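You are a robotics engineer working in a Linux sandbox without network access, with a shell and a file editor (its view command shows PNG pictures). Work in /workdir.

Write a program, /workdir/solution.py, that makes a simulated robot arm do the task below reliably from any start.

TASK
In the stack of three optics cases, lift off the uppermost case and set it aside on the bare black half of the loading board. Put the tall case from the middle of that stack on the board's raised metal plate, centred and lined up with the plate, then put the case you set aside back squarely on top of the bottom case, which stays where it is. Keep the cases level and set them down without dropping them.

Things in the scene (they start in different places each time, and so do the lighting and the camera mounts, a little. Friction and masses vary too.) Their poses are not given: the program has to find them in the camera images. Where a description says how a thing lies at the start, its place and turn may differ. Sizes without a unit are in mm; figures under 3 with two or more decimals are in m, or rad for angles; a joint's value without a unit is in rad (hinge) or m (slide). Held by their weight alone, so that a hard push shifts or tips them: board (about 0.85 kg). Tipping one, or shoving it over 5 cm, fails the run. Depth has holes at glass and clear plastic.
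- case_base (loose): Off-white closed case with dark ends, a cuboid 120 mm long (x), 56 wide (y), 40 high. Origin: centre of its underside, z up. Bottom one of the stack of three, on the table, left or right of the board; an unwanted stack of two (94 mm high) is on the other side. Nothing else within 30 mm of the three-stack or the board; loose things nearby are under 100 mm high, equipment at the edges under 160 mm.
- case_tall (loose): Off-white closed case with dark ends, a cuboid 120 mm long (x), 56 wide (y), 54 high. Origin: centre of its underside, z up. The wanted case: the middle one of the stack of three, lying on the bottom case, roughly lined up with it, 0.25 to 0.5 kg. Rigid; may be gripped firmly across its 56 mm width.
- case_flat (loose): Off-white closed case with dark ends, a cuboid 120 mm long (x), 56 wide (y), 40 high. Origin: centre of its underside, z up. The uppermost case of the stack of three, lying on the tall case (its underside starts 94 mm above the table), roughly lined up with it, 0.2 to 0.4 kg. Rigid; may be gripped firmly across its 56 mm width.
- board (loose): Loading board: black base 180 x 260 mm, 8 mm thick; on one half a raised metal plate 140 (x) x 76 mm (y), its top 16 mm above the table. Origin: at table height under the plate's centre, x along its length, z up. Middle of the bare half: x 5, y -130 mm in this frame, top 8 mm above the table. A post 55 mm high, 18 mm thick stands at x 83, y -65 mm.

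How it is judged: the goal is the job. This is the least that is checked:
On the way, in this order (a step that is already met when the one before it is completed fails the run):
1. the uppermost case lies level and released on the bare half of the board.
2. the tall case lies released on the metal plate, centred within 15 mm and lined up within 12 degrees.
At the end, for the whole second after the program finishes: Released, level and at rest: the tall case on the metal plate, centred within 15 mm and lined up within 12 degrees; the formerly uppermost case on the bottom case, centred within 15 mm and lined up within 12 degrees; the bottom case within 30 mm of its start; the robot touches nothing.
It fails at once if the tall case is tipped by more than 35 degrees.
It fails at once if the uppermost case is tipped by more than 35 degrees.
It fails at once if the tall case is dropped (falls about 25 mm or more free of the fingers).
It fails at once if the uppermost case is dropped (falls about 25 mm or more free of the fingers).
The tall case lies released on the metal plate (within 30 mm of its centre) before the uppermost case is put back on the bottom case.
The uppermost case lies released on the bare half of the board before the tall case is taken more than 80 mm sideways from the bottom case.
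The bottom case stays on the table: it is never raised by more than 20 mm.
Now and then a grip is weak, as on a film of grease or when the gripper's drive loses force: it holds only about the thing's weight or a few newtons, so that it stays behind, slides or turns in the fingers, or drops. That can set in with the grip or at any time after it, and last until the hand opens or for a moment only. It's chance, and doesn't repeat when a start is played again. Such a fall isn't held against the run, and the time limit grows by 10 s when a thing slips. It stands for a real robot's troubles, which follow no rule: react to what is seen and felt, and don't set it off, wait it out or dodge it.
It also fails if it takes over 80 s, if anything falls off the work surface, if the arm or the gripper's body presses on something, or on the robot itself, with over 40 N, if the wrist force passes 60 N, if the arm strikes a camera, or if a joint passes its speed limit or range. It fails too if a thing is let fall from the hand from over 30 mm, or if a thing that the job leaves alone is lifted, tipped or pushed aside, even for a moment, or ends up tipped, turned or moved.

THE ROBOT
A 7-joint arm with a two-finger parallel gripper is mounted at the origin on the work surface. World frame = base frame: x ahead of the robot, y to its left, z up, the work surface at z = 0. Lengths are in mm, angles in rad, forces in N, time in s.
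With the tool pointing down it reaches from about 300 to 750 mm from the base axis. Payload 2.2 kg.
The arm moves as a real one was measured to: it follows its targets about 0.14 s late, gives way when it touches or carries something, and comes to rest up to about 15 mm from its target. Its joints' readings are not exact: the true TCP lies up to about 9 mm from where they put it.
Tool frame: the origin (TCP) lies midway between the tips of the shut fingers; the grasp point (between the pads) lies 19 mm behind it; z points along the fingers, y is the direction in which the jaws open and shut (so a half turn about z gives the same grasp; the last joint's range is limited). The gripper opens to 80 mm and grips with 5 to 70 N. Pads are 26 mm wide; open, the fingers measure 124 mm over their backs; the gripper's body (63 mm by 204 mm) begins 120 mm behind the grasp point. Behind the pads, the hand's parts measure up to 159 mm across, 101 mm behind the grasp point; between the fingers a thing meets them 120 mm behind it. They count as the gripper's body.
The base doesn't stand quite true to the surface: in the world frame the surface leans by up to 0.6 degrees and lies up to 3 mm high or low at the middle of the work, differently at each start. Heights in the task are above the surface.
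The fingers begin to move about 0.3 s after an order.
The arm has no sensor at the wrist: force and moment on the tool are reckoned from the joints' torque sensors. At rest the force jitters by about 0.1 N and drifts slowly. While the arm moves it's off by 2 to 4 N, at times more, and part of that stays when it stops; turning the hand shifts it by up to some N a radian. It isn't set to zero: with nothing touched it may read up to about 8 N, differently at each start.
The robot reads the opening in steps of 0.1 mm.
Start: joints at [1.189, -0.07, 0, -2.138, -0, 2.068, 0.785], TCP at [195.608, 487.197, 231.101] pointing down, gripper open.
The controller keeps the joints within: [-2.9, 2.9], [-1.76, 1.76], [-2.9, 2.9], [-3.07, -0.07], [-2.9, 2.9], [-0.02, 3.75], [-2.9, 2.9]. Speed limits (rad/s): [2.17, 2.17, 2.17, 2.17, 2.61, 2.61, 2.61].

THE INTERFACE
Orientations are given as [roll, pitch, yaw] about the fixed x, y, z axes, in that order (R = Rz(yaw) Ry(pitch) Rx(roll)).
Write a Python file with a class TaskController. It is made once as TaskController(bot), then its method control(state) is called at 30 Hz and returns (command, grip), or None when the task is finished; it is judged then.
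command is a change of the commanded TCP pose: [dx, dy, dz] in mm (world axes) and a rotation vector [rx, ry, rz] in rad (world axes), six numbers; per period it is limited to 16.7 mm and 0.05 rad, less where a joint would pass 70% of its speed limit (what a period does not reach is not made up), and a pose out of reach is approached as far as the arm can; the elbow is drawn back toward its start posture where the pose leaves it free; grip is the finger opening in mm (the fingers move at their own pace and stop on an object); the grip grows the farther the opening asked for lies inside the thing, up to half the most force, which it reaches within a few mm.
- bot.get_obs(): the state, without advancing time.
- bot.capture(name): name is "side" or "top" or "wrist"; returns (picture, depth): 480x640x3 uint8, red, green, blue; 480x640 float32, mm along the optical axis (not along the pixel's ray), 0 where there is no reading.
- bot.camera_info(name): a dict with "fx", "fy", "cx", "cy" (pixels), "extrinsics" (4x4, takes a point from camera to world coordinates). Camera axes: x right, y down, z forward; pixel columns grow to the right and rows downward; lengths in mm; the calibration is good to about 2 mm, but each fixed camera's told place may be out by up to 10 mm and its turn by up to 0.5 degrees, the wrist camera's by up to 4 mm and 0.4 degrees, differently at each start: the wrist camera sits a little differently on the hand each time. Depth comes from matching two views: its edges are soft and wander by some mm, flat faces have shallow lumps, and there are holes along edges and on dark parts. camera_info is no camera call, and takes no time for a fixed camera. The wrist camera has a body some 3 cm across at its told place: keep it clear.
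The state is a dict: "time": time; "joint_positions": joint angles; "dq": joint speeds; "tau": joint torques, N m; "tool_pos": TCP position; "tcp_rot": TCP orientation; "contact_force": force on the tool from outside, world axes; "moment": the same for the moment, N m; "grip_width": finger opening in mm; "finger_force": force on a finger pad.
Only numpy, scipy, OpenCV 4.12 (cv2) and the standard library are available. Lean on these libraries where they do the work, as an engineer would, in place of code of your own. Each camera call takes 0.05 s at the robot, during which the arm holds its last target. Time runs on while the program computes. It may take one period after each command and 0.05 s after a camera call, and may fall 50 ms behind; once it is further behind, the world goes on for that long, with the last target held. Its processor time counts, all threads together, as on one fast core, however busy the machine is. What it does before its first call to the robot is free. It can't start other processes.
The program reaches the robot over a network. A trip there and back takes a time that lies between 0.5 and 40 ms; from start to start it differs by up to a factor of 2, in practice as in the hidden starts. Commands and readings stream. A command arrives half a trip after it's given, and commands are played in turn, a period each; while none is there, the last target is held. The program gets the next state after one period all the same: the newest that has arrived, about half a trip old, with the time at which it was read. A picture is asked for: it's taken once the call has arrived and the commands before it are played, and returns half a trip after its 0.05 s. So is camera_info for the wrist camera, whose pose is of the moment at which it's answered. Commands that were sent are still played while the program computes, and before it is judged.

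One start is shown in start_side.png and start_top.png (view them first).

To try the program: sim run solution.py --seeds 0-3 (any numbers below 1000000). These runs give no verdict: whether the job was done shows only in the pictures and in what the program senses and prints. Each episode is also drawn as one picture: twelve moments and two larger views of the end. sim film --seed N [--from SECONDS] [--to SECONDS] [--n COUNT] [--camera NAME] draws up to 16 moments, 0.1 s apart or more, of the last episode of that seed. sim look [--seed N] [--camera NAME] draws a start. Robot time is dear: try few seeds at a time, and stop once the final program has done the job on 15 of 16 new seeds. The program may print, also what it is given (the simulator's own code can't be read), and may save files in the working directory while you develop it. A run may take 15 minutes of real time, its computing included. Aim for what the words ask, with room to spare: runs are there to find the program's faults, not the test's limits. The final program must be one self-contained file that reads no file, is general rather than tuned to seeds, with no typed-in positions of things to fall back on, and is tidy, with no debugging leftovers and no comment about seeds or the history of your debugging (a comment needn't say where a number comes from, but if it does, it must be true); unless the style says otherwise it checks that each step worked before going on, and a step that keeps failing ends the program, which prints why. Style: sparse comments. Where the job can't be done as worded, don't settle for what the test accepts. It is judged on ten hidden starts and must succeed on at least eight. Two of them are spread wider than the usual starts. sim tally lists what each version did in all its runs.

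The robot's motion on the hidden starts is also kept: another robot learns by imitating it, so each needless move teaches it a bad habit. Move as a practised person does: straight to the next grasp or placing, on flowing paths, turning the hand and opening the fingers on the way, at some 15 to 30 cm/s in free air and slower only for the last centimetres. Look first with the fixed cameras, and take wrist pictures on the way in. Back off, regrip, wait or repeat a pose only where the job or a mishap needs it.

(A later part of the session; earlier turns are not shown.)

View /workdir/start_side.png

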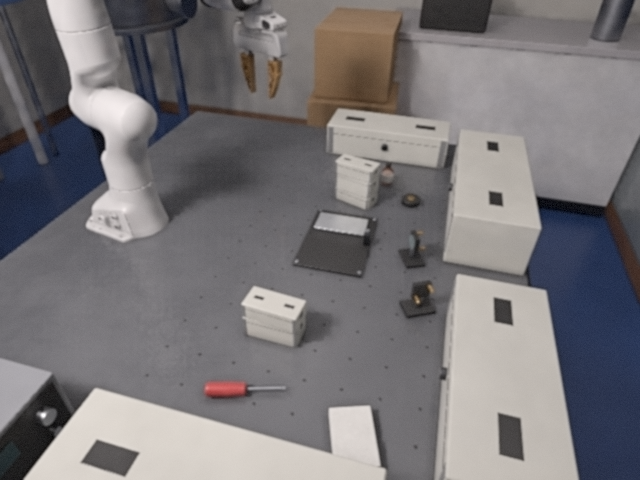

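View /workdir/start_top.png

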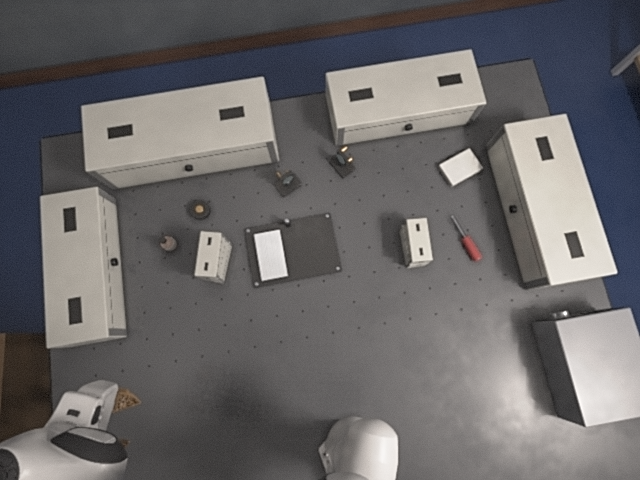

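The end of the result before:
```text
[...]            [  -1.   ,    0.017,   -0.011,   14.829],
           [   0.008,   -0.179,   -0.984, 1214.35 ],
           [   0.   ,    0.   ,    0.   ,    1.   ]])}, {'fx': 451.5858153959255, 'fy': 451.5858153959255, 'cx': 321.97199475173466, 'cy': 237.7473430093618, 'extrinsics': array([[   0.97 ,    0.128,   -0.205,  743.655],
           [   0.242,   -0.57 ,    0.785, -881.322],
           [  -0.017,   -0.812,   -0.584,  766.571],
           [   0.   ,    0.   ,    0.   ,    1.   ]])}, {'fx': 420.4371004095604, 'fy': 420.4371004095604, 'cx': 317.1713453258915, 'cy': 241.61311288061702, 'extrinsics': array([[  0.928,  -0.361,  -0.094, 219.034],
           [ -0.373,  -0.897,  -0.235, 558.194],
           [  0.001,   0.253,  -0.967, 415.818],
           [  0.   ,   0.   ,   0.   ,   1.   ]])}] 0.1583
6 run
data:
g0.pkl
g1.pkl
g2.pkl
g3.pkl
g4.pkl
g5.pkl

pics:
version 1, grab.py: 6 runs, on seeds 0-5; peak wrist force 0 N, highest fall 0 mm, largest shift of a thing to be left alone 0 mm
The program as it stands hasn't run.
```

```bash
cd /workdir; cat > v.py <<'E'
import pickle,numpy as np,cv2
def cloud(depth,info):
    v,u=np.mgrid[:480,:640]
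    P=np.stack([(u-info['cx'])/info['fx']*depth,(v-info['cy'])/info['fy']*depth,depth],-1)
    T=np.array(info['extrinsics']); return P@T[:3,:3].T+T[:3,3]
def hv(depth,info,lo=-10,hi=160):
    P=cloud(depth,info); im=cv2.applyColorMap(np.clip((P[...,2]-lo)/(hi-lo)*255,0,255).astype(np.uint8),cv2.COLORMAP_TURBO); im[depth==0]=0; return im
if __name__=='__main__':
    rows=[]
    for k in range(6):
        d=pickle.load(open(f'data/g{k}.pkl','rb'))
        im,de,inf=d['top']
        rows.append(cv2.resize(np.hstack([im[120:360,120:520,::-1],hv(de,inf)[120:360,120:520]]),None,fx=1.25,fy=1.25))
    cv2.imwrite('a.png',np.hstack([np.vstack(rows[:3]),np.vstack(rows[3:])]))
    cv2.imwrite('b.png',np.vstack([np.hstack([d[n][0][...,::-1],hv(d[n][1],d[n][2])]) for n in('side','wrist')]))
E
python3 v.py
```

View /workdir/a.png

View /workdir/b.png

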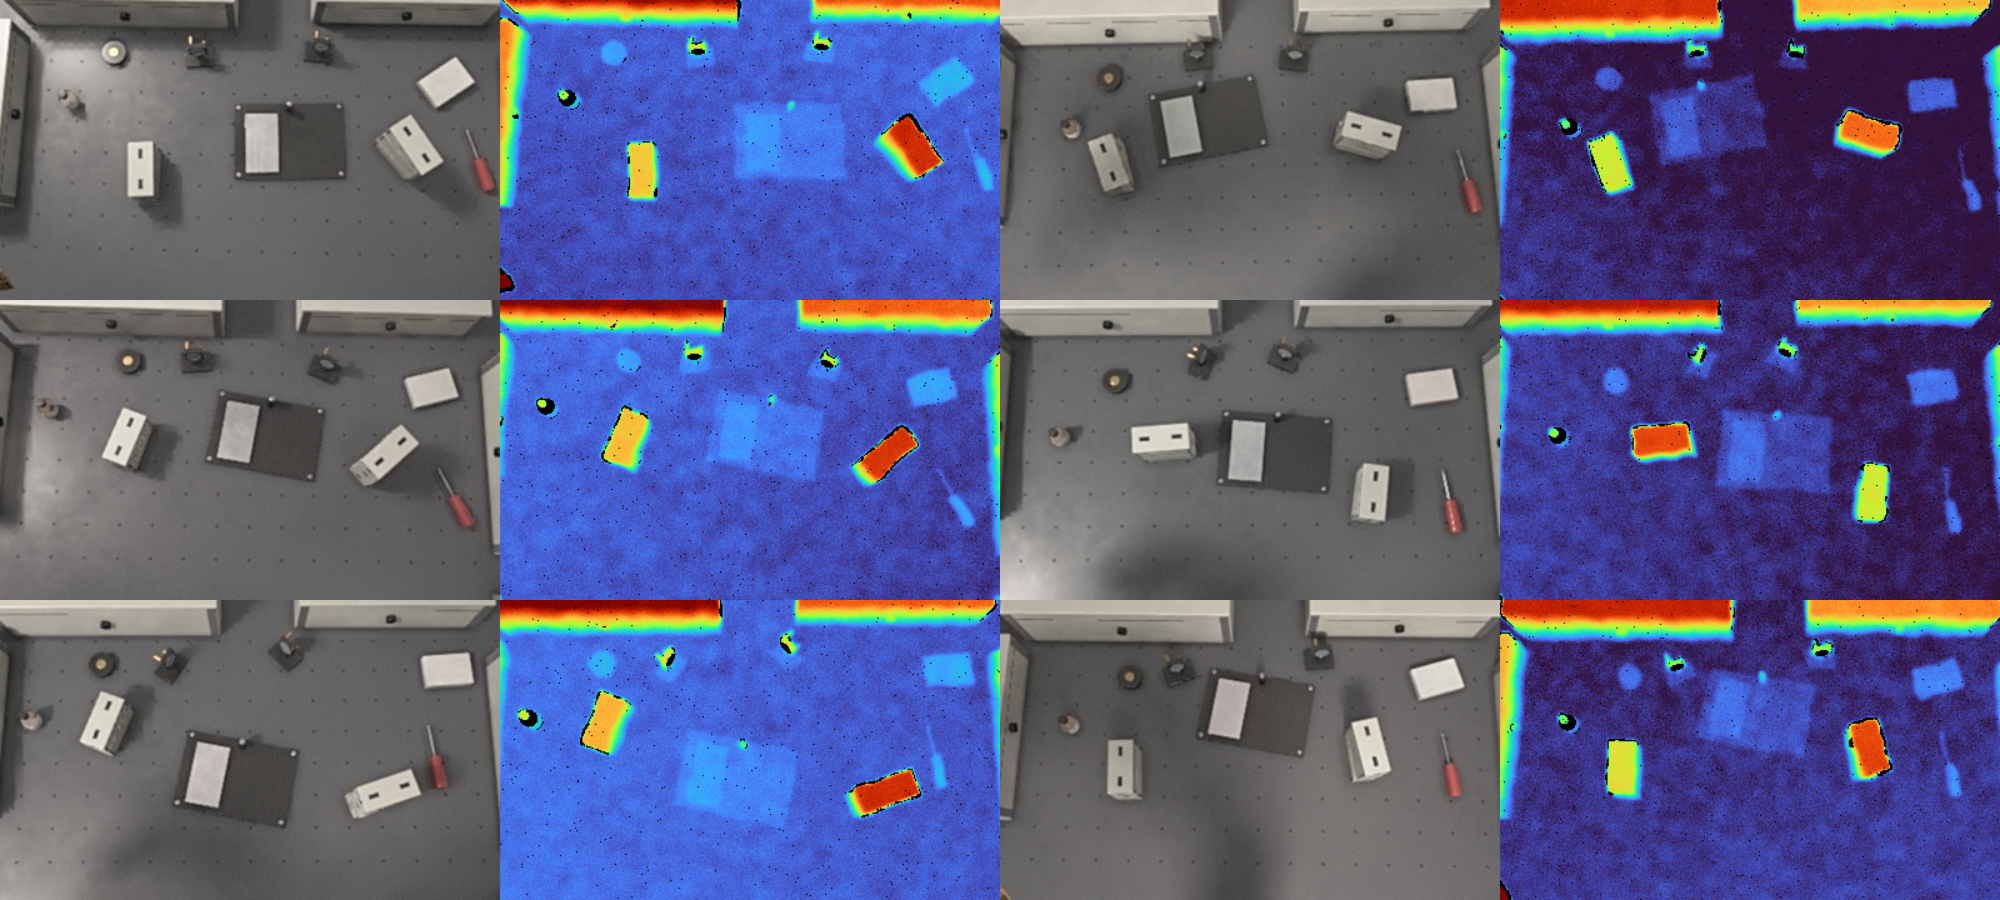

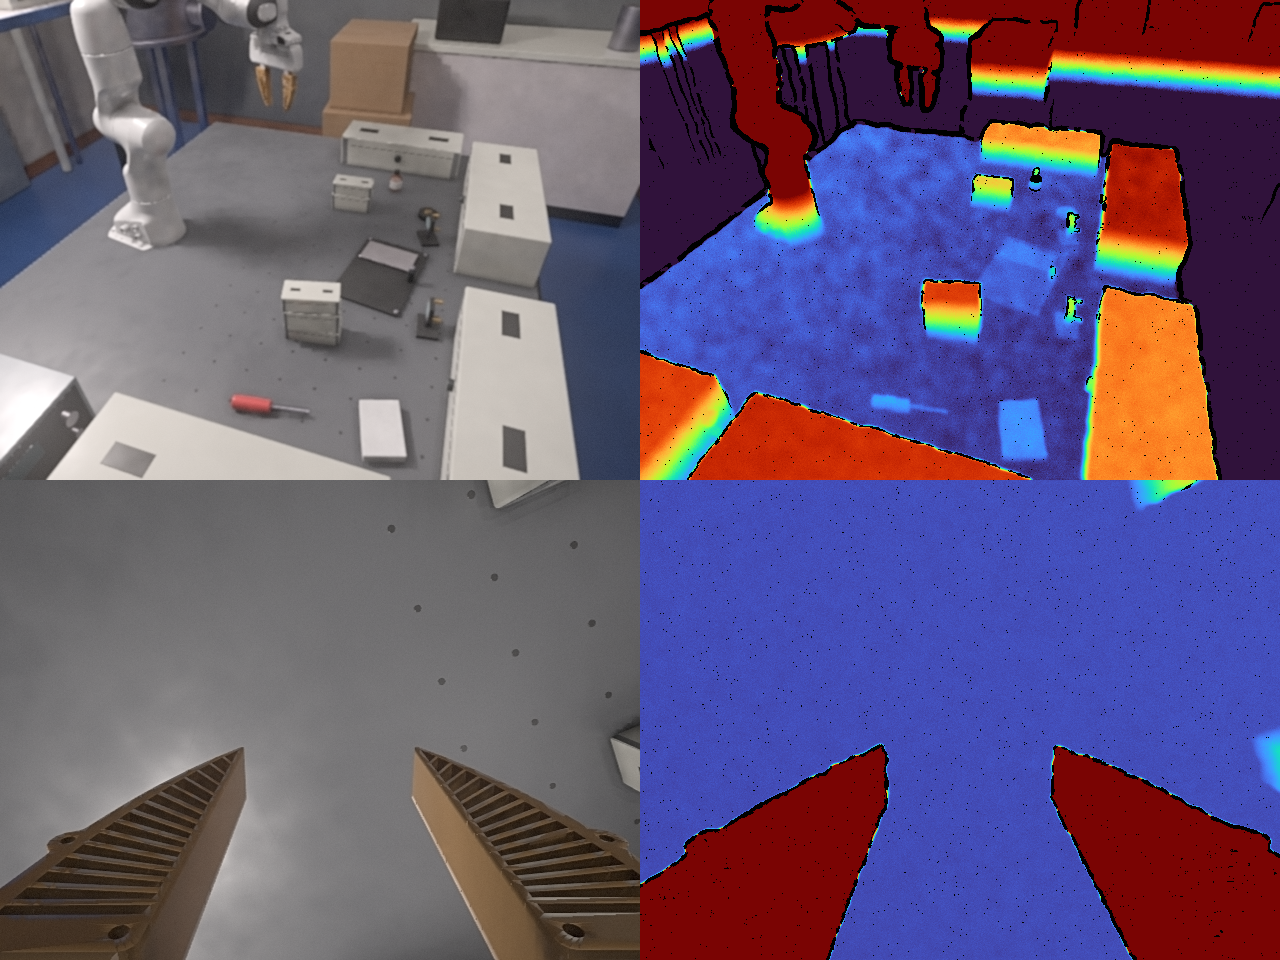

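```bash
cd /workdir; cat > per.py <<'E'
import numpy as np, cv2
def rot2(a):
    return np.array([[np.cos(a), -np.sin(a)], [np.sin(a), np.cos(a)]])
class View:
    def __init__(s, rgb, depth, info, pose=None):
        s.gray=cv2.cvtColor(rgb,cv2.COLOR_RGB2GRAY).astype(np.float32); s.depth=depth
        s.f=np.array([info['fx'],info['fy']]); s.c=np.array([info['cx'],info['cy']])
        T=np.array(info['extrinsics'] if pose is None else pose); s.R=T[:3,:3].copy(); s.t=T[:3,3].copy()
    def cloud(s,step=1):
        v,u=np.mgrid[:480:step,:640:step]; d=s.depth[::step,::step]
        P=np.stack([(u-s.c[0])/s.f[0]*d,(v-s.c[1])/s.f[1]*d,d],-1)@s.R.T+s.t
        P[d==0]=np.nan
        return P
    def level(s):
        P=s.cloud(6).reshape(-1,3); r=np.hypot(P[:,0],P[:,1])
        P=P[(r>200)&(r<800)&(P[:,0]>100)&(abs(P[:,2])<35)]
        A=np.c_[P[:,:2],np.ones(len(P))]; k=np.array([0,0,np.median(P[:,2])])
        for tol in (12,6,4,3):
            m=abs(P[:,2]-A@k)<tol; k=np.linalg.lstsq(A[m],P[m,2],rcond=None)[0]
        return k
    def sample(s,P):
        C=(P-s.t)@s.R; uv=(C[...,:2]/C[...,2:]*s.f+s.c).astype(np.float32)
        d=cv2.remap(s.depth,uv,None,cv2.INTER_NEAREST); g=cv2.remap(s.gray,uv,None,cv2.INTER_LINEAR)
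        rise=np.where(d>0,(P[...,2]-s.t[2])*(d/C[...,2]-1),np.nan)
        return rise,g
def rect_of(pts):
    (x,y),(a,b),ang=cv2.minAreaRect(pts.astype(np.float32)); ang=np.radians(ang)
    if a<b: a,b,ang=b,a,ang+np.pi/2
    return np.array([x,y,ang]),a,b
def survey(v):
    k=v.level(); P=v.cloud(); h=P[...,2]-P[...,:2]@k[:2]-k[2]
    n,lab,st,_=cv2.connectedComponentsWithStats((h>114).astype(np.uint8))
    out=[]
    for i in range(1,n):
        if 400<st[i,4]<2500:
            m=lab==i; top=np.median(h[m]); m&=abs(h-top)<6
            p,a,b=rect_of(P[m][:,:2]); out.append((p,a,b,top))
    pl=[]
    for th in range(70,230,15):
        cs,_=cv2.findContours(((v.gray>th)&~(h>35)).astype(np.uint8),cv2.RETR_LIST,cv2.CHAIN_APPROX_NONE)
        for c in cs:
            if 700<cv2.contourArea(c)<2000:
                q=P[c[:,0,1],c[:,0,0]]; q=q[np.isfinite(q[:,0])]
                p,a,b=rect_of(q[:,:2]); pl.append((th,p,round(a),round(b)))
    return k,out,pl
if __name__=='__main__':
    import pickle; np.set_printoptions(precision=3,suppress=True)
    for i in range(6):
        d=pickle.load(open(f'data/g{i}.pkl','rb')); k,o,pl=survey(View(*d['top'])); print(i,k,o)
        for p in pl: print('   ',p)
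E
python3 per.py
```

```text
0 [ 0.008 -0.003  2.537] [(array([ 532.216, -323.314,    0.579]), 114.88866424560547, 54.59675979614258, np.float64(132.00915050468902)), (array([126.401, 201.251,   1.596]), 121.4894027709961, 26.39667320251465, np.float64(684.5465024099927)), (array([123.103,  43.342,   1.599]), 91.99103546142578, 17.27483367919922, np.float64(675.5128310641755))]
    (70, array([ 382.105, 1251.794,    0.323]), 408, 146)
    (70, array([462.027, 253.899,   0.112]), 181, 107)
    (70, array([ 531.262, -354.841,    0.708]), 175, 107)
    (70, array([1712.071, -437.937,    1.658]), 310, 231)
    (85, array([22.08 , 39.856,  2.439]), 171, 54)
    (85, array([ 385.193, 1250.978,    0.337]), 399, 139)
    (85, array([554.877,  -1.138,   0.037]), 146, 80)
    (85, array([ 560.448, -578.517,    3.118]), 479, 30)
    (85, array([ 780.995, -160.129,    1.365]), 133, 78)
    (100, array([21.747, 41.234,  2.455]), 169, 54)
    (100, array([327.08 , 775.407,   1.899]), 127, 116)
    (100, array([554.411,  -0.14 ,   0.019]), 145, 80)
    (100, array([ 711.305, -438.272,    2.18 ]), 121, 79)
    (115, array([23.373, 39.535,  2.455]), 164, 53)
    (115, array([553.653,  -0.95 ,   0.036]), 139, 80)
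    (115, array([ 711.565, -438.335,    2.181]), 120, 78)
    (130, array([22.587, 40.532,  2.468]), 163, 52)
    (130, array([553.486,  -1.052,   0.047]), 139, 79)
    (130, array([ 711.747, -438.283,    2.175]), 120, 77)
    (145, array([22.383, 41.926,  2.485]), 161, 51)
    (145, array([554.073,  -2.492,   0.054]), 139, 76)
    (145, array([ 710.399, -437.421,    2.175]), 115, 75)
    (160, array([21.806, 42.972,  2.499]), 159, 51)
    (160, array([553.857,  -1.832,   0.05 ]), 138, 75)
    (160, array([ 710.995, -438.006,    2.181]), 114, 75)
    (175, array([553.692,  -1.091,   0.039]), 139, 74)
    (175, array([ 710.749, -437.814,    2.176]), 113, 74)
    (175, array([736.388, 461.411,   1.604]), 132, 87)
    (190, array([ 710.086, -437.382,    2.178]), 112, 72)
1 [0.006 0.008 3.044] [(array([ 541.07 , -294.588,    2.332]), 118.90696716308594, 50.87174606323242, np.float64(132.81578667117176)), (array([135.614, 209.26 ,   1.569]), 108.35057830810547, 19.26539421081543, np.float64(676.0330101638498))]
    (70, array([575.999, 266.334,   1.205]), 144, 140)
    (70, array([610.716,  31.355,   2.976]), 148, 83)
    (85, array([609.816,  31.765,   2.98 ]), 145, 81)
    (85, array([ 568.851, -574.554,    3.124]), 478, 25)
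    (85, array([ 768.962, -204.677,    1.318]), 142, 83)
    (100, array([609.576,  31.852,   2.98 ]), 144, 80)
    (100, array([ 729.239, -440.838,    1.831]), 122, 81)
    (115, array([609.604,  31.988,   2.977]), 141, 79)
    (115, array([ 729.228, -440.833,    1.832]), 122, 81)
    (115, array([722.292, 911.136,   1.493]), 605, 604)
    (130, array([343.448, 671.403,   1.366]), 273, 82)
    (130, array([609.537,  31.143,   2.978]), 140, 77)
    (130, array([ 728.971, -439.792,    1.823]), 120, 80)
    (145, array([608.964,  31.173,   2.978]), 139, 76)
    (145, array([ 727.961, -439.248,    1.807]), 118, 77)
    (160, array([495.519, 489.756,   3.114]), 192, 70)
    (160, array([608.556,  31.494,   2.98 ]), 138, 75)
    (160, array([ 728.209, -439.551,    1.807]), 117, 77)
    (175, array([ 728.103, -438.301,    1.823]), 114, 74)
2 [-0.001  0.008 10.052] [(array([ 446.021, -280.464,    1.861]), 117.95864868164062, 50.618473052978516, np.float64(132.1745275894318)), (array([144.906, 216.273,   1.55 ]), 71.11317443847656, 11.50123405456543, np.float64(658.398018718728))]
    (70, array([ -53.417, -193.01 ,    1.53 ]), 194, 65)
    (70, array([ 456.278, -307.419,    1.953]), 182, 74)
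    (70, array([504.573,  98.44 ,   2.938]), 147, 83)
    (70, array([626.164, 311.977,   3.033]), 157, 118)
    (70, array([1082.071, 1415.733,    3.089]), 566, 208)
    (85, array([503.936,  98.311,   2.943]), 145, 81)
    (85, array([ 601.04 , -579.333,    2.884]), 499, 110)
    (100, array([503.649,  98.616,   2.949]), 144, 80)
    (100, array([ 749.924, -471.282,    1.639]), 119, 84)
    (100, array([772.964, 349.256,   0.529]), 98, 91)
    (115, array([503.646,  98.571,   2.946]), 142, 79)
    (115, array([ 749.892, -470.808,    1.639]), 118, 84)
    (130, array([503.428,  98.576,   2.944]), 141, 78)
    (130, array([ 749.419, -470.344,    1.606]), 118, 81)
    (145, array([503.636,  97.893,   2.948]), 140, 76)
    (145, array([ 749.301, -470.385,    1.604]), 116, 80)
    (160, array([503.393,  98.211,   2.943]), 139, 76)
    (160, array([ 748.131, -470.101,    1.605]), 115, 78)
    (175, array([503.502,  98.038,   2.946]), 139, 75)
    (175, array([ 749.32 , -469.813,    1.605]), 112, 76)
    (190, array([ 92.663, 486.6  ,   0.414]), 128, 125)
    (190, array([ 749.395, -469.18 ,    1.597]), 110, 75)
3 [-0.011  0.007 -3.227] [(array([ 565.283, -240.417,    1.224]), 115.84571838378906, 54.05258560180664, np.float64(132.9729466455073)), (array([127.787, 220.523,   1.533]), 79.10014343261719, 12.445157051086426, np.float64(668.588526216657)), (array([120.393,  47.431,   1.515]), 61.44469451904297, 8.607100486755371, np.float64(661.1964263280126))]
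    (70, array([521.578, 334.168,   0.379]), 172, 106)
    (70, array([ 555.471, -244.603,    1.156]), 151, 43)
    (70, array([616.966, 185.292,   0.173]), 147, 82)
    (85, array([616.702, 184.922,   0.179]), 146, 80)
    (85, array([ 684.963, -422.347,    1.638]), 120, 84)
    (85, array([ 642.779, -481.898,    3.121]), 193, 128)
    (85, array([ 1835.724, -1306.445,     1.579]), 645, 33)
    (100, array([617.202, 185.402,   0.176]), 144, 79)
    (100, array([ 684.541, -422.656,    1.625]), 119, 82)
    (100, array([1833.731, -340.147,    1.533]), 426, 29)
    (115, array([616.442, 184.492,   0.178]), 142, 76)
    (115, array([ 684.201, -422.638,    1.608]), 118, 81)
    (130, array([616.318, 184.672,   0.171]), 141, 76)
    (130, array([ 683.644, -423.657,    1.627]), 117, 79)
    (145, array([616.2  , 184.759,   0.165]), 140, 74)
    (145, array([ 682.998, -421.731,    1.608]), 112, 77)
    (160, array([ 682.744, -422.091,    1.605]), 111, 77)
    (190, array([-56.514, 340.649,   0.999]), 151, 73)
4 [-0.     0.009 -3.969] [(array([551.365, 192.71 ,   1.683]), 110.17829895019531, 54.00188446044922, np.float64(132.8805393591149)), (array([133.821, 211.358,   1.538]), 86.90677642822266, 15.230807304382324, np.float64(668.5681496548038))]
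    (70, array([158.222,  43.256,   0.509]), 165, 100)
    (70, array([ 444.108, -308.263,    2.998]), 155, 144)
    (70, array([571.124, 207.345,   1.655]), 153, 93)
    (70, array([548.265,  10.073,   3.047]), 147, 82)
    (85, array([547.5  ,  10.215,   3.051]), 145, 80)
    (85, array([ 698.849, -439.819,    1.691]), 122, 86)
    (85, array([ 700.031, -446.009,    1.691]), 164, 122)
    (85, array([ 552.845, -574.279,    3.117]), 477, 27)
    (85, array([ 792.482, -101.953,    2.363]), 128, 93)
    (100, array([547.306,  10.29 ,   3.045]), 143, 78)
    (100, array([ 698.306, -439.086,    1.711]), 120, 84)
    (115, array([547.155,  10.245,   3.045]), 142, 77)
    (115, array([ 697.8  , -439.569,    1.707]), 118, 80)
    (130, array([547.662,   9.735,   3.051]), 141, 76)
    (130, array([ 697.774, -439.877,    1.705]), 117, 80)
    (145, array([547.85 ,   9.731,   3.049]), 140, 75)
    (145, array([ 697.397, -439.911,    1.686]), 116, 78)
    (160, array([547.182,  10.   ,   3.051]), 139, 74)
    (160, array([ 697.397, -440.203,    1.697]), 116, 77)
    (175, array([ 696.639, -437.924,    1.706]), 112, 75)
    (190, array([209.287, 543.826,   1.767]), 157, 132)
    (190, array([ 695.981, -437.677,    1.718]), 108, 73)
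5 [-0.007 -0.002  1.832] [(array([ 541.493, -237.292,    0.324]), 109.6023941040039, 57.995147705078125, np.float64(132.69219967884305)), (array([127.784, 211.876,   1.583]), 105.80350494384766, 22.49441146850586, np.float64(670.4377567845046))]
    (70, array([138.572,  57.994,   0.34 ]), 215, 122)
    (70, array([521.816, 320.335,   3.138]), 167, 88)
    (70, array([ 568.318, -251.525,    0.161]), 166, 99)
    (70, array([661.308,  73.928,   2.969]), 147, 82)
    (70, array([981.275, 722.961,   1.447]), 167, 150)
    (85, array([ 360.669, 1247.178,    0.128]), 324, 79)
    (85, array([ 607.242, -245.213,    0.161]), 245, 99)
    (85, array([661.346,  73.87 ,   2.967]), 147, 81)
    (100, array([ 526.351, -444.423,    0.274]), 188, 71)
    (100, array([661.454,  74.242,   2.966]), 147, 79)
    (100, array([ 738.581, -429.177,    1.856]), 124, 84)
    (115, array([660.731,  74.138,   2.968]), 143, 77)
    (115, array([ 739.009, -429.64 ,    1.853]), 123, 83)
    (130, array([-29.292, 139.394,   1.999]), 146, 86)
    (130, array([660.734,  73.536,   2.963]), 142, 76)
    (130, array([ 738.881, -428.012,    1.86 ]), 120, 83)
    (145, array([ -37.306, -156.883,    1.493]), 129, 129)
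    (145, array([660.933,  73.606,   2.963]), 141, 76)
    (145, array([ 738.298, -427.876,    1.859]), 117, 82)
    (160, array([660.304,  73.241,   2.974]), 140, 75)
    (160, array([ 738.762, -428.155,    1.859]), 115, 81)
    (175, array([ 738.233, -427.914,    1.862]), 114, 79)
    (190, array([ 738.472, -427.729,    1.857]), 114, 78)
    (205, array([ 738.251, -427.959,    1.85 ]), 110, 77)
```

```bash
cd /workdir; (sed '/^if __name__/,$d' per.py; cat <<'E'
import pickle
from scipy.spatial.transform import Rotation as Ro
class TaskController:
    def __init__(s,bot):
        s.bot=bot; s.g=s.run(); s.log=[]; s.pics=[]
    def control(s,st):
        s.st=st
        r=next(s.g,None)
        s.log.append((st,s.ref.copy()))
        if r is None: pickle.dump((s.log,s.pics,s.found),open('data/probe%d.pkl'%s.found[0][0],'wb'))
        return r
    def pic(s):
        t0=s.st['time']; im=s.bot.capture('wrist'); o1=s.bot.get_obs(); inf=s.bot.camera_info('wrist'); o2=s.bot.get_obs()
        s.pics.append((im,inf,t0,o1,o2,len(s.log)))
    def go(s,goal,T,pics=(),rest=20):
        a=s.ref.copy(); n=int(T*30)
        for i in range(1,n+rest+1):
            u=min(i/n,1); r=a+(goal-a)*(u*u*(3-2*u)); d=r-s.ref; s.ref=r
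            if i in pics or i==n+rest: s.pic()
            yield [d[0],d[1],d[2],0,0,d[3]],80
    def run(s):
        st=s.st; s.ref=np.r_[st['tool_pos'],st['tcp_rot'][2]]
        k,o,pl=survey(View(*s.bot.capture('top'),s.bot.camera_info('top')))
        p=[x[0] for x in o if abs(x[3]-134)<10][0]; b=[x[1] for x in pl if abs(x[2]-140)<4 and abs(x[3]-76)<4][0]; s.found=(p,b,k)
        def near(a,r): return r+(a-r+np.pi/2)%np.pi-np.pi/2
        y=near(p[2],0.3)
        yield from s.go(np.array([p[0],p[1],200,y]),3.5,(75,82,89,96))
        yield from s.go(np.array([p[0],p[1],165,y]),0.6,(10,))
        yield from s.go(np.array([b[0],b[1],180,near(b[2],y)]),1.6,(15,25,35))
        yield from s.go(np.array([b[0],b[1],80,near(b[2],y)]),1.0,(15,))
E
) > probe.py; sim run probe.py --seeds 0-1
cat > an.py <<'E'
import pickle,glob,numpy as np,cv2
from v import hv
np.set_printoptions(precision=3,suppress=True,linewidth=200)
for f in sorted(glob.glob('data/probe*')):
    log,pics,found=pickle.load(open(f,'rb')); print(f,found)
    for i,(st,r) in enumerate(log):
        if i%6==0: print(i,'%.3f'%st['time'],r.round(1),(st['tool_pos']-r[:3]).round(1),st['tcp_rot']-[0,0,r[3]],st['contact_force'].round(1))
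    for im,inf,t0,o1,o2,n in pics: print(n,t0,o1['time'],o2['time'],log[n+1][0]['time'],log[min(n+2,len(log)-1)][0]['time'])
t=[cv2.resize(np.vstack([p[0][0][...,::-1],hv(p[0][1],p[1])]),None,fx=.6,fy=.6) for p in pics[:10]]
cv2.imwrite('a.png',np.vstack([np.hstack(t[:5]),np.hstack(t[5:10])]))
E
python3 an.py
```

View /workdir/a.png

```text
seed 0: ran (11.49 s, 0.07 s of it while the program computed)
  peaks (forces smoothed over 0.04 s; joint_speed as a share of its limit): {'wrist_N': 1.46, 'joint_speed': 0.4}
seed 1: ran (11.49 s, 0.07 s of it while the program computed)
  peaks (forces smoothed over 0.04 s; joint_speed as a share of its limit): {'wrist_N': 1.61, 'joint_speed': 0.63}
seed 0 drawn, picture: /workdir/pics/film_8_0.png
seed 1 drawn, picture: /workdir/pics/film_8_1.png
2 run
data/probe446.pkl (array([ 446.021, -280.464,    1.861]), array([503.646,  98.571,   2.946]), array([-0.001,  0.008, 10.052]))
0 0.000 [196.2 487.  230.9   1.2] [-0.1  0.2  0. ] [-3.142  0.    -0.   ] [ 1.6  1.  -1.5]
6 0.325 [199.3 477.4 230.5   1.2] [-2.7  9.5  0.3] [-3.141  0.    -0.01 ] [ 0.8 -0.6 -1. ]
12 0.525 [206.6 454.8 229.6   1.2] [-6.2 26.  -2.7] [-3.141  0.009 -0.027] [ 0.1  1.7 -2.4]
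18 0.725 [217.7 420.9 228.3   1.2] [-8.4 39.4 -5.6] [-3.137  0.022 -0.037] [ 1.3  3.2 -3.1]
24 0.925 [231.9 377.4 226.5   1.3] [-9.5 48.  -3.8] [-3.13   0.026 -0.046] [ 1.2  2.2 -2.7]
30 1.125 [248.6 326.  224.4   1.3] [-9.6 53.4 -1.7] [-3.129  0.027 -0.054] [ 0.5  2.6 -1.8]
36 1.325 [267.3 268.4 222.1   1.4] [-8.9 57.7 -1. ] [-3.129  0.024 -0.059] [-0.8  1.6 -1.4]
42 1.525 [287.5 206.4 219.6   1.4] [-7.8 60.  -1. ] [-3.129  0.02  -0.062] [-0.9  1.6 -1.2]
48 1.725 [308.6 141.7 217.    1.5] [-8.3 59.5 -0.4] [-3.127  0.018 -0.064] [-1.6  2.8 -3. ]
54 1.925 [330.   76.  214.4   1.5] [-9.4 58.1  0.2] [-3.126  0.012 -0.064] [-0.9  2.2 -3.2]
60 2.125 [351.1  11.  211.7   1.6] [-11.3  56.5   0.1] [-3.129  0.004 -0.062] [-2.8  1.9 -3.9]
66 2.325 [371.5 -51.6 209.2   1.7] [-19.4  55.9  -2.2] [-3.128 -0.007 -0.058] [-3.   0.7 -3.2]
72 2.525 [ 390.5 -110.   206.9    1.7] [-23.2  57.9   1.9] [ 3.133 -0.03  -0.052] [-3.5  1.7 -0.4]
78 2.783 [ 407.6 -162.6  204.8    1.8] [-20.2  45.8   2.5] [ 3.123 -0.023 -0.041] [-4.1  2.3 -2.8]
84 3.033 [ 422.3 -207.5  202.9    1.8] [-17.4  39.9   1.3] [ 3.125 -0.012 -0.031] [-2.6  2.  -2.4]
90 3.283 [ 433.9 -243.2  201.5    1.8] [-14.3  32.4   1.3] [ 3.125 -0.013 -0.024] [-5.   1.3 -2. ]
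96 3.542 [ 441.9 -267.8  200.5    1.8] [-10.5  23.3   1.4] [ 3.127 -0.011 -0.015] [-5.1  0.9 -2.6]
102 3.742 [ 445.8 -279.6  200.     1.9] [-8.8 16.9  0.3] [ 3.134 -0.007 -0.013] [-5.9  1.9 -3.1]
108 3.942 [ 446.  -280.5  200.     1.9] [-5.6  6.1 -0.5] [ 3.141 -0.    -0.006] [-6.2  1.3 -2.2]
114 4.142 [ 446.  -280.5  200.     1.9] [-4.6  4.5 -1.5] [-3.136  0.003 -0.004] [-5.2  2.1 -1.8]
120 4.342 [ 446.  -280.5  200.     1.9] [-4.5  4.6 -1.1] [-3.136  0.004 -0.004] [-5.3  1.9 -3.1]
126 4.592 [ 446.  -280.5  198.8    1.9] [-4.7  4.1  0.6] [-3.136  0.005 -0.005] [-5.1  1.1 -2.6]
132 4.792 [ 446.  -280.5  185.4    1.9] [-4.5  4.1 12.5] [-3.135  0.004 -0.005] [-6.2  1.1 -2.5]
138 5.050 [ 446.  -280.5  169.4    1.9] [-2.   1.7 15.8] [-3.131  0.006 -0.005] [-4.2  0.4 -1.1]
144 5.250 [ 446.  -280.5  165.     1.9] [-1.6  1.3  5.9] [-3.127  0.007 -0.005] [-5.3 -0.5 -2.6]
150 5.450 [ 446.  -280.5  165.     1.9] [-2.1  0.8  0.2] [-3.122  0.006 -0.005] [-4.9  0.2 -1.7]
156 5.650 [ 446.  -280.5  165.     1.9] [-2.1  0.5  0.2] [-3.122  0.006 -0.005] [-5.2  0.2 -1.9]
162 5.850 [ 446.  -280.5  165.     1.9] [-2.1  0.5  0.1] [-3.123  0.006 -0.005] [-4.8  0.4 -2.1]
168 6.100 [ 448.5 -264.2  165.6    1.9] [ -3.9 -14.7  -0.6] [-3.123  0.006 -0.046] [-5.4  1.1 -3.3]
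174 6.300 [ 455.  -221.2  167.3    2. ] [ -3.5 -40.3  -4.8] [-3.12   0.001 -0.112] [-6.5 -0.2 -1.8]
180 6.558 [ 464.3 -160.5  169.7    2.2] [  0.6 -46.1  -9.3] [-3.122 -0.011 -0.144] [-7.4 -1.2 -2.9]
186 6.758 [474.8 -90.9 172.5   2.4] [ -1.2 -62.   -8.6] [-3.128 -0.014 -0.186] [-9.4 -2.3 -2.8]
192 7.008 [485.4 -21.4 175.3   2.6] [ -0.7 -52.6  -7. ] [-3.13  -0.009 -0.174] [-8.3 -4.6 -3.1]
198 7.258 [494.6  39.3 177.7   2.8] [ -4.  -37.2  -8. ] [-3.126 -0.003 -0.124] [-9.3 -2.6 -1.9]
204 7.458 [501.2  82.3 179.4   2.9] [ -8.5 -35.7  -5.9] [-3.127  0.005 -0.113] [-9.4 -5.7 -2.4]
210 7.658 [503.6  98.6 180.    2.9] [ -6.4 -16.2  -1. ] [-3.131  0.017 -0.054] [-9.  -6.2 -1.9]
216 7.858 [503.6  98.6 180.    2.9] [-3.6 -2.9 -1.2] [-3.131  0.017 -0.015] [-8.5 -7.3 -1.2]
222 8.058 [503.6  98.6 180.    2.9] [-2.8 -3.1 -2.5] [-3.13   0.014 -0.009] [-8.8 -7.2 -1.7]
228 8.258 [503.6  98.6 180.    2.9] [-2.6 -3.6 -2.4] [-3.13   0.014 -0.009] [-9.4 -7.3 -1.4]
234 8.517 [503.6  98.6 175.1   2.9] [-2.4 -4.2  2.5] [-3.13   0.014 -0.009] [-9.7 -7.6 -0.8]
240 8.717 [503.6  98.6 154.1   2.9] [-3.1 -4.5 19.5] [-3.128  0.008 -0.009] [-9.5 -7.6 -1.2]
246 8.967 [503.6  98.6 125.    2.9] [-0.2 -3.2 22.8] [-3.13   0.004 -0.009] [-9.9 -8.6 -2. ]
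252 9.167 [503.6  98.6  97.5   2.9] [ 0.1 -2.6 24.1] [-3.132  0.    -0.008] [-9.3 -6.8 -1.3]
258 9.367 [503.6  98.6  81.3   2.9] [-0.4 -2.  14.6] [-3.134 -0.002 -0.008] [-8.9 -6.3 -3.3]
264 9.567 [503.6  98.6  80.    2.9] [-0.7 -1.8  0.1] [-3.134 -0.007 -0.008] [-10.6  -7.5  -2.3]
270 9.767 [503.6  98.6  80.    2.9] [-0.6 -1.8 -1.6] [-3.134 -0.007 -0.008] [-10.6  -8.9  -1.1]
276 9.967 [503.6  98.6  80.    2.9] [-0.5 -1.8 -1.6] [-3.134 -0.006 -0.008] [-10.4  -9.3  -0.8]
74 2.5917 2.6417 2.65 2.6833 2.7167
81 2.8833 2.9333 2.9333 2.9667 3.0
88 3.1667 3.2167 3.2167 3.25 3.2833
95 3.45 3.5083 3.5083 3.5417 3.575
124 4.475 4.525 4.525 4.5583 4.5917
134 4.8583 4.9167 4.9167 4.95 4.9833
162 5.85 5.9 5.9 5.9333 5.9667
177 6.4 6.45 6.4583 6.4917 6.525
187 6.7917 6.8417 6.8417 6.875 6.9083
197 7.175 7.225 7.225 7.2583 7.2917
230 8.325 8.3833 8.3833 8.4167 8.45
245 8.8833 8.9333 8.9333 8.9667 9.0
280 10.1 10.1583 10.1583 10.1917 10.1917
data/probe565.pkl (array([ 565.283, -240.417,    1.224]), array([616.442, 184.492,   0.178]), array([-0.011,  0.007, -3.227]))
0 0.000 [196.2 487.  230.9   1.2] [-0.1  0.2  0. ] [-3.142  0.    -0.   ] [-0.4 -2.4 -0.4]
6 0.317 [200.8 477.9 230.5   1.2] [-4.1  9.   0.3] [-3.141  0.    -0.002] [-0.3 -0.9  0.1]
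12 0.517 [211.7 456.5 229.6   1.2] [-9.7 24.6 -2.2] [-3.14   0.008 -0.01 ] [-2.1 -1.   0.4]
18 0.717 [228.  424.3 228.3   1.2] [-13.2  37.3  -5.3] [-3.137  0.02  -0.013] [-1.9 -0.5 -2.1]
24 0.917 [248.9 383.1 226.5   1.2] [-15.2  45.3  -4. ] [-3.132  0.024 -0.016] [-1.   0.9  0.3]
30 1.117 [273.6 334.4 224.4   1.2] [-16.5  50.2  -2.1] [-3.131  0.025 -0.017] [ 0.8  0.1 -1. ]
36 1.317 [301.3 279.8 222.1   1.2] [-17.7  53.   -1.3] [-3.131  0.026 -0.017] [-0.3 -1.3  0.7]
42 1.517 [331.1 221.1 219.6   1.2] [-18.5  54.5  -0.9] [-3.13   0.024 -0.018] [ 0.5 -1.4 -0.3]
48 1.717 [362.3 159.7 217.    1.2] [-19.9  54.6  -0.6] [-3.128  0.021 -0.018] [-0.6 -0.8 -0.8]
54 1.917 [393.9  97.4 214.4   1.2] [-22.   53.9  -0.2] [-3.126  0.016 -0.017] [-0.  -1.5  0.7]
60 2.117 [425.1  35.8 211.7   1.2] [-27.9  53.9  -1.1] [-3.126 -0.001 -0.015] [-0.  -2.8 -1.1]
66 2.317 [455.2 -23.5 209.2   1.2] [-34.3  54.5   2. ] [-3.132 -0.024 -0.012] [-1.5 -1.1 -0.6]
72 2.517 [483.3 -78.9 206.9   1.2] [-34.6  49.6   4.2] [ 3.138 -0.02  -0.007] [ 0.3 -1.6  0.2]
78 2.775 [ 508.6 -128.7  204.8    1.2] [-29.4  39.3   2.8] [ 3.138 -0.013 -0.008] [-1.5 -0.6 -0.6]
84 3.025 [ 530.2 -171.3  202.9    1.2] [-24.6  35.4   2.4] [ 3.135 -0.01  -0.007] [ 1.4 -0.5  1.1]
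90 3.283 [ 547.3 -205.1  201.5    1.2] [-18.4  23.5   1.4] [ 3.128 -0.003 -0.008] [ 0.2 -1.3 -0.3]
96 3.533 [ 559.2 -228.4  200.5    1.2] [-14.2  16.2   0.4] [ 3.13   0.006 -0.008] [ 1.9 -0.3 -2.1]
102 3.733 [ 564.9 -239.6  200.     1.2] [-11.1  10.5  -0.8] [ 3.133  0.012 -0.008] [ 0.8 -0.3 -1.6]
108 3.933 [ 565.3 -240.4  200.     1.2] [-5.9  1.6 -2.2] [ 3.135  0.016 -0.008] [ 1.3 -0.8  1. ]
114 4.133 [ 565.3 -240.4  200.     1.2] [-3.3  2.  -3.2] [ 3.136  0.01  -0.007] [ 0.1 -1.1 -1.4]
120 4.333 [ 565.3 -240.4  200.     1.2] [-1.7  3.6 -3.9] [ 3.136  0.003 -0.005] [-1.4 -0.8 -0.9]
126 4.592 [ 565.3 -240.4  198.8    1.2] [-0.4  4.6 -3.6] [ 3.136 -0.005 -0.004] [-1.1 -1.9 -1.7]
132 4.792 [ 565.3 -240.4  185.4    1.2] [-0.2  5.6  8.5] [ 3.138 -0.01  -0.003] [ 0.  -0.9  0.1]
138 5.042 [ 565.3 -240.4  169.4    1.2] [ 0.4  5.4 14.3] [-3.139 -0.011 -0.002] [ 0.5 -0.   1. ]
144 5.242 [ 565.3 -240.4  165.     1.2] [1.  4.9 4.2] [-3.136 -0.009 -0.002] [ 0.  -0.1 -0.8]
150 5.442 [ 565.3 -240.4  165.     1.2] [ 0.8  4.7 -1.8] [-3.133 -0.008  0.002] [-0.2 -2.1  1.3]
156 5.642 [ 565.3 -240.4  165.     1.2] [ 0.9  4.2 -2.6] [-3.133 -0.008  0.005] [-0.9 -1.7  0.6]
162 5.842 [ 565.3 -240.4  165.     1.2] [ 1.   3.9 -3.4] [-3.133 -0.009  0.008] [-0.6 -2.   0.9]
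168 6.100 [ 567.5 -222.2  165.6    1.2] [ -0.8 -13.2  -4.9] [-3.132 -0.009  0.05 ] [-0.9 -1.7 -0.9]
174 6.300 [ 573.3 -174.   167.3    1.1] [ -0.3 -42.8  -7.6] [-3.129 -0.009  0.106] [-0.9 -2.4 -1. ]
180 6.550 [ 581.5 -106.   169.7    0.9] [  3.1 -49.4  -8.9] [-3.125 -0.007  0.136] [ 0.2 -1.  -0.7]
186 6.750 [590.9 -28.  172.5   0.7] [  0.8 -63.6  -8.4] [-3.123 -0.005  0.17 ] [-2.1 -4.1 -1.2]
192 7.008 [600.3  50.  175.3   0.5] [ -1.9 -51.7  -8.2] [-3.124 -0.002  0.166] [-3.4 -4.1 -0.5]
198 7.258 [608.4 118.1 177.7   0.3] [ -9.1 -35.4  -5. ] [-3.127 -0.008  0.122] [-3.1 -1.5 -0.4]
204 7.458 [614.2 166.2 179.4   0.2] [-12.7 -32.7  -1.3] [-3.126 -0.011  0.114] [-5.4 -3.1 -0.9]
210 7.658 [616.4 184.5 180.    0.2] [ -9.9 -11.   -1. ] [-3.124 -0.009  0.056] [-5.1 -2.4 -1.4]
216 7.858 [616.4 184.5 180.    0.2] [-5.8  4.1 -3.2] [-3.125 -0.006  0.021] [-5.5 -2.4 -0.6]
222 8.058 [616.4 184.5 180.    0.2] [-4.2  3.3 -3.6] [-3.125 -0.005  0.015] [-5.  -3.3  0.5]
228 8.258 [616.4 184.5 180.    0.2] [-4.   3.2 -3.1] [-3.125 -0.005  0.014] [-5.  -2.5  0.7]
234 8.517 [616.4 184.5 175.1   0.2] [-4.   3.2  1.7] [-3.125 -0.005  0.014] [-5.3 -2.7  0.9]
240 8.717 [616.4 184.5 154.1   0.2] [-4.8  3.  18.6] [-3.126  0.001  0.014] [-6.3 -2.   0.3]
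246 8.967 [616.4 184.5 125.    0.2] [-1.9  3.6 21.2] [-3.127  0.005  0.013] [-5.9 -2.1 -1.6]
252 9.167 [616.4 184.5  97.5   0.2] [-1.1  3.5 22.1] [-3.128  0.007  0.012] [-5.  -2.4 -0. ]
258 9.367 [616.4 184.5  81.3   0.2] [-1.4  3.2 12.6] [-3.129  0.008  0.011] [-5.5 -3.3 -0.8]
264 9.567 [616.4 184.5  80.    0.2] [-1.6  2.9 -1.5] [-3.129  0.01   0.011] [-5.  -2.  -0.3]
270 9.767 [616.4 184.5  80.    0.2] [-1.3  3.  -2.8] [-3.129  0.01   0.011] [-5.9 -1.3  1.9]
276 9.967 [616.4 184.5  80.    0.2] [-1.2  3.  -2.8] [-3.129  0.01   0.011] [-6.6 -1.7  0.9]
74 2.5833 2.6333 2.6417 2.675 2.7083
81 2.875 2.925 2.925 2.9583 2.9917
88 3.1583 3.2083 3.2167 3.25 3.2833
95 3.45 3.5 3.5 3.5333 3.5667
124 4.4667 4.5167 4.525 4.5583 4.5917
134 4.8583 4.9083 4.9083 4.9417 4.975
162 5.8417 5.8917 5.9 5.9333 5.9667
177 6.4 6.45 6.45 6.4833 6.5167
187 6.7833 6.8333 6.8417 6.875 6.9083
197 7.175 7.225 7.225 7.2583 7.2917
230 8.325 8.375 8.3833 8.4167 8.45
245 8.8833 8.9333 8.9333 8.9667 9.0
280 10.1 10.15 10.1583 10.1917 10.1917
```

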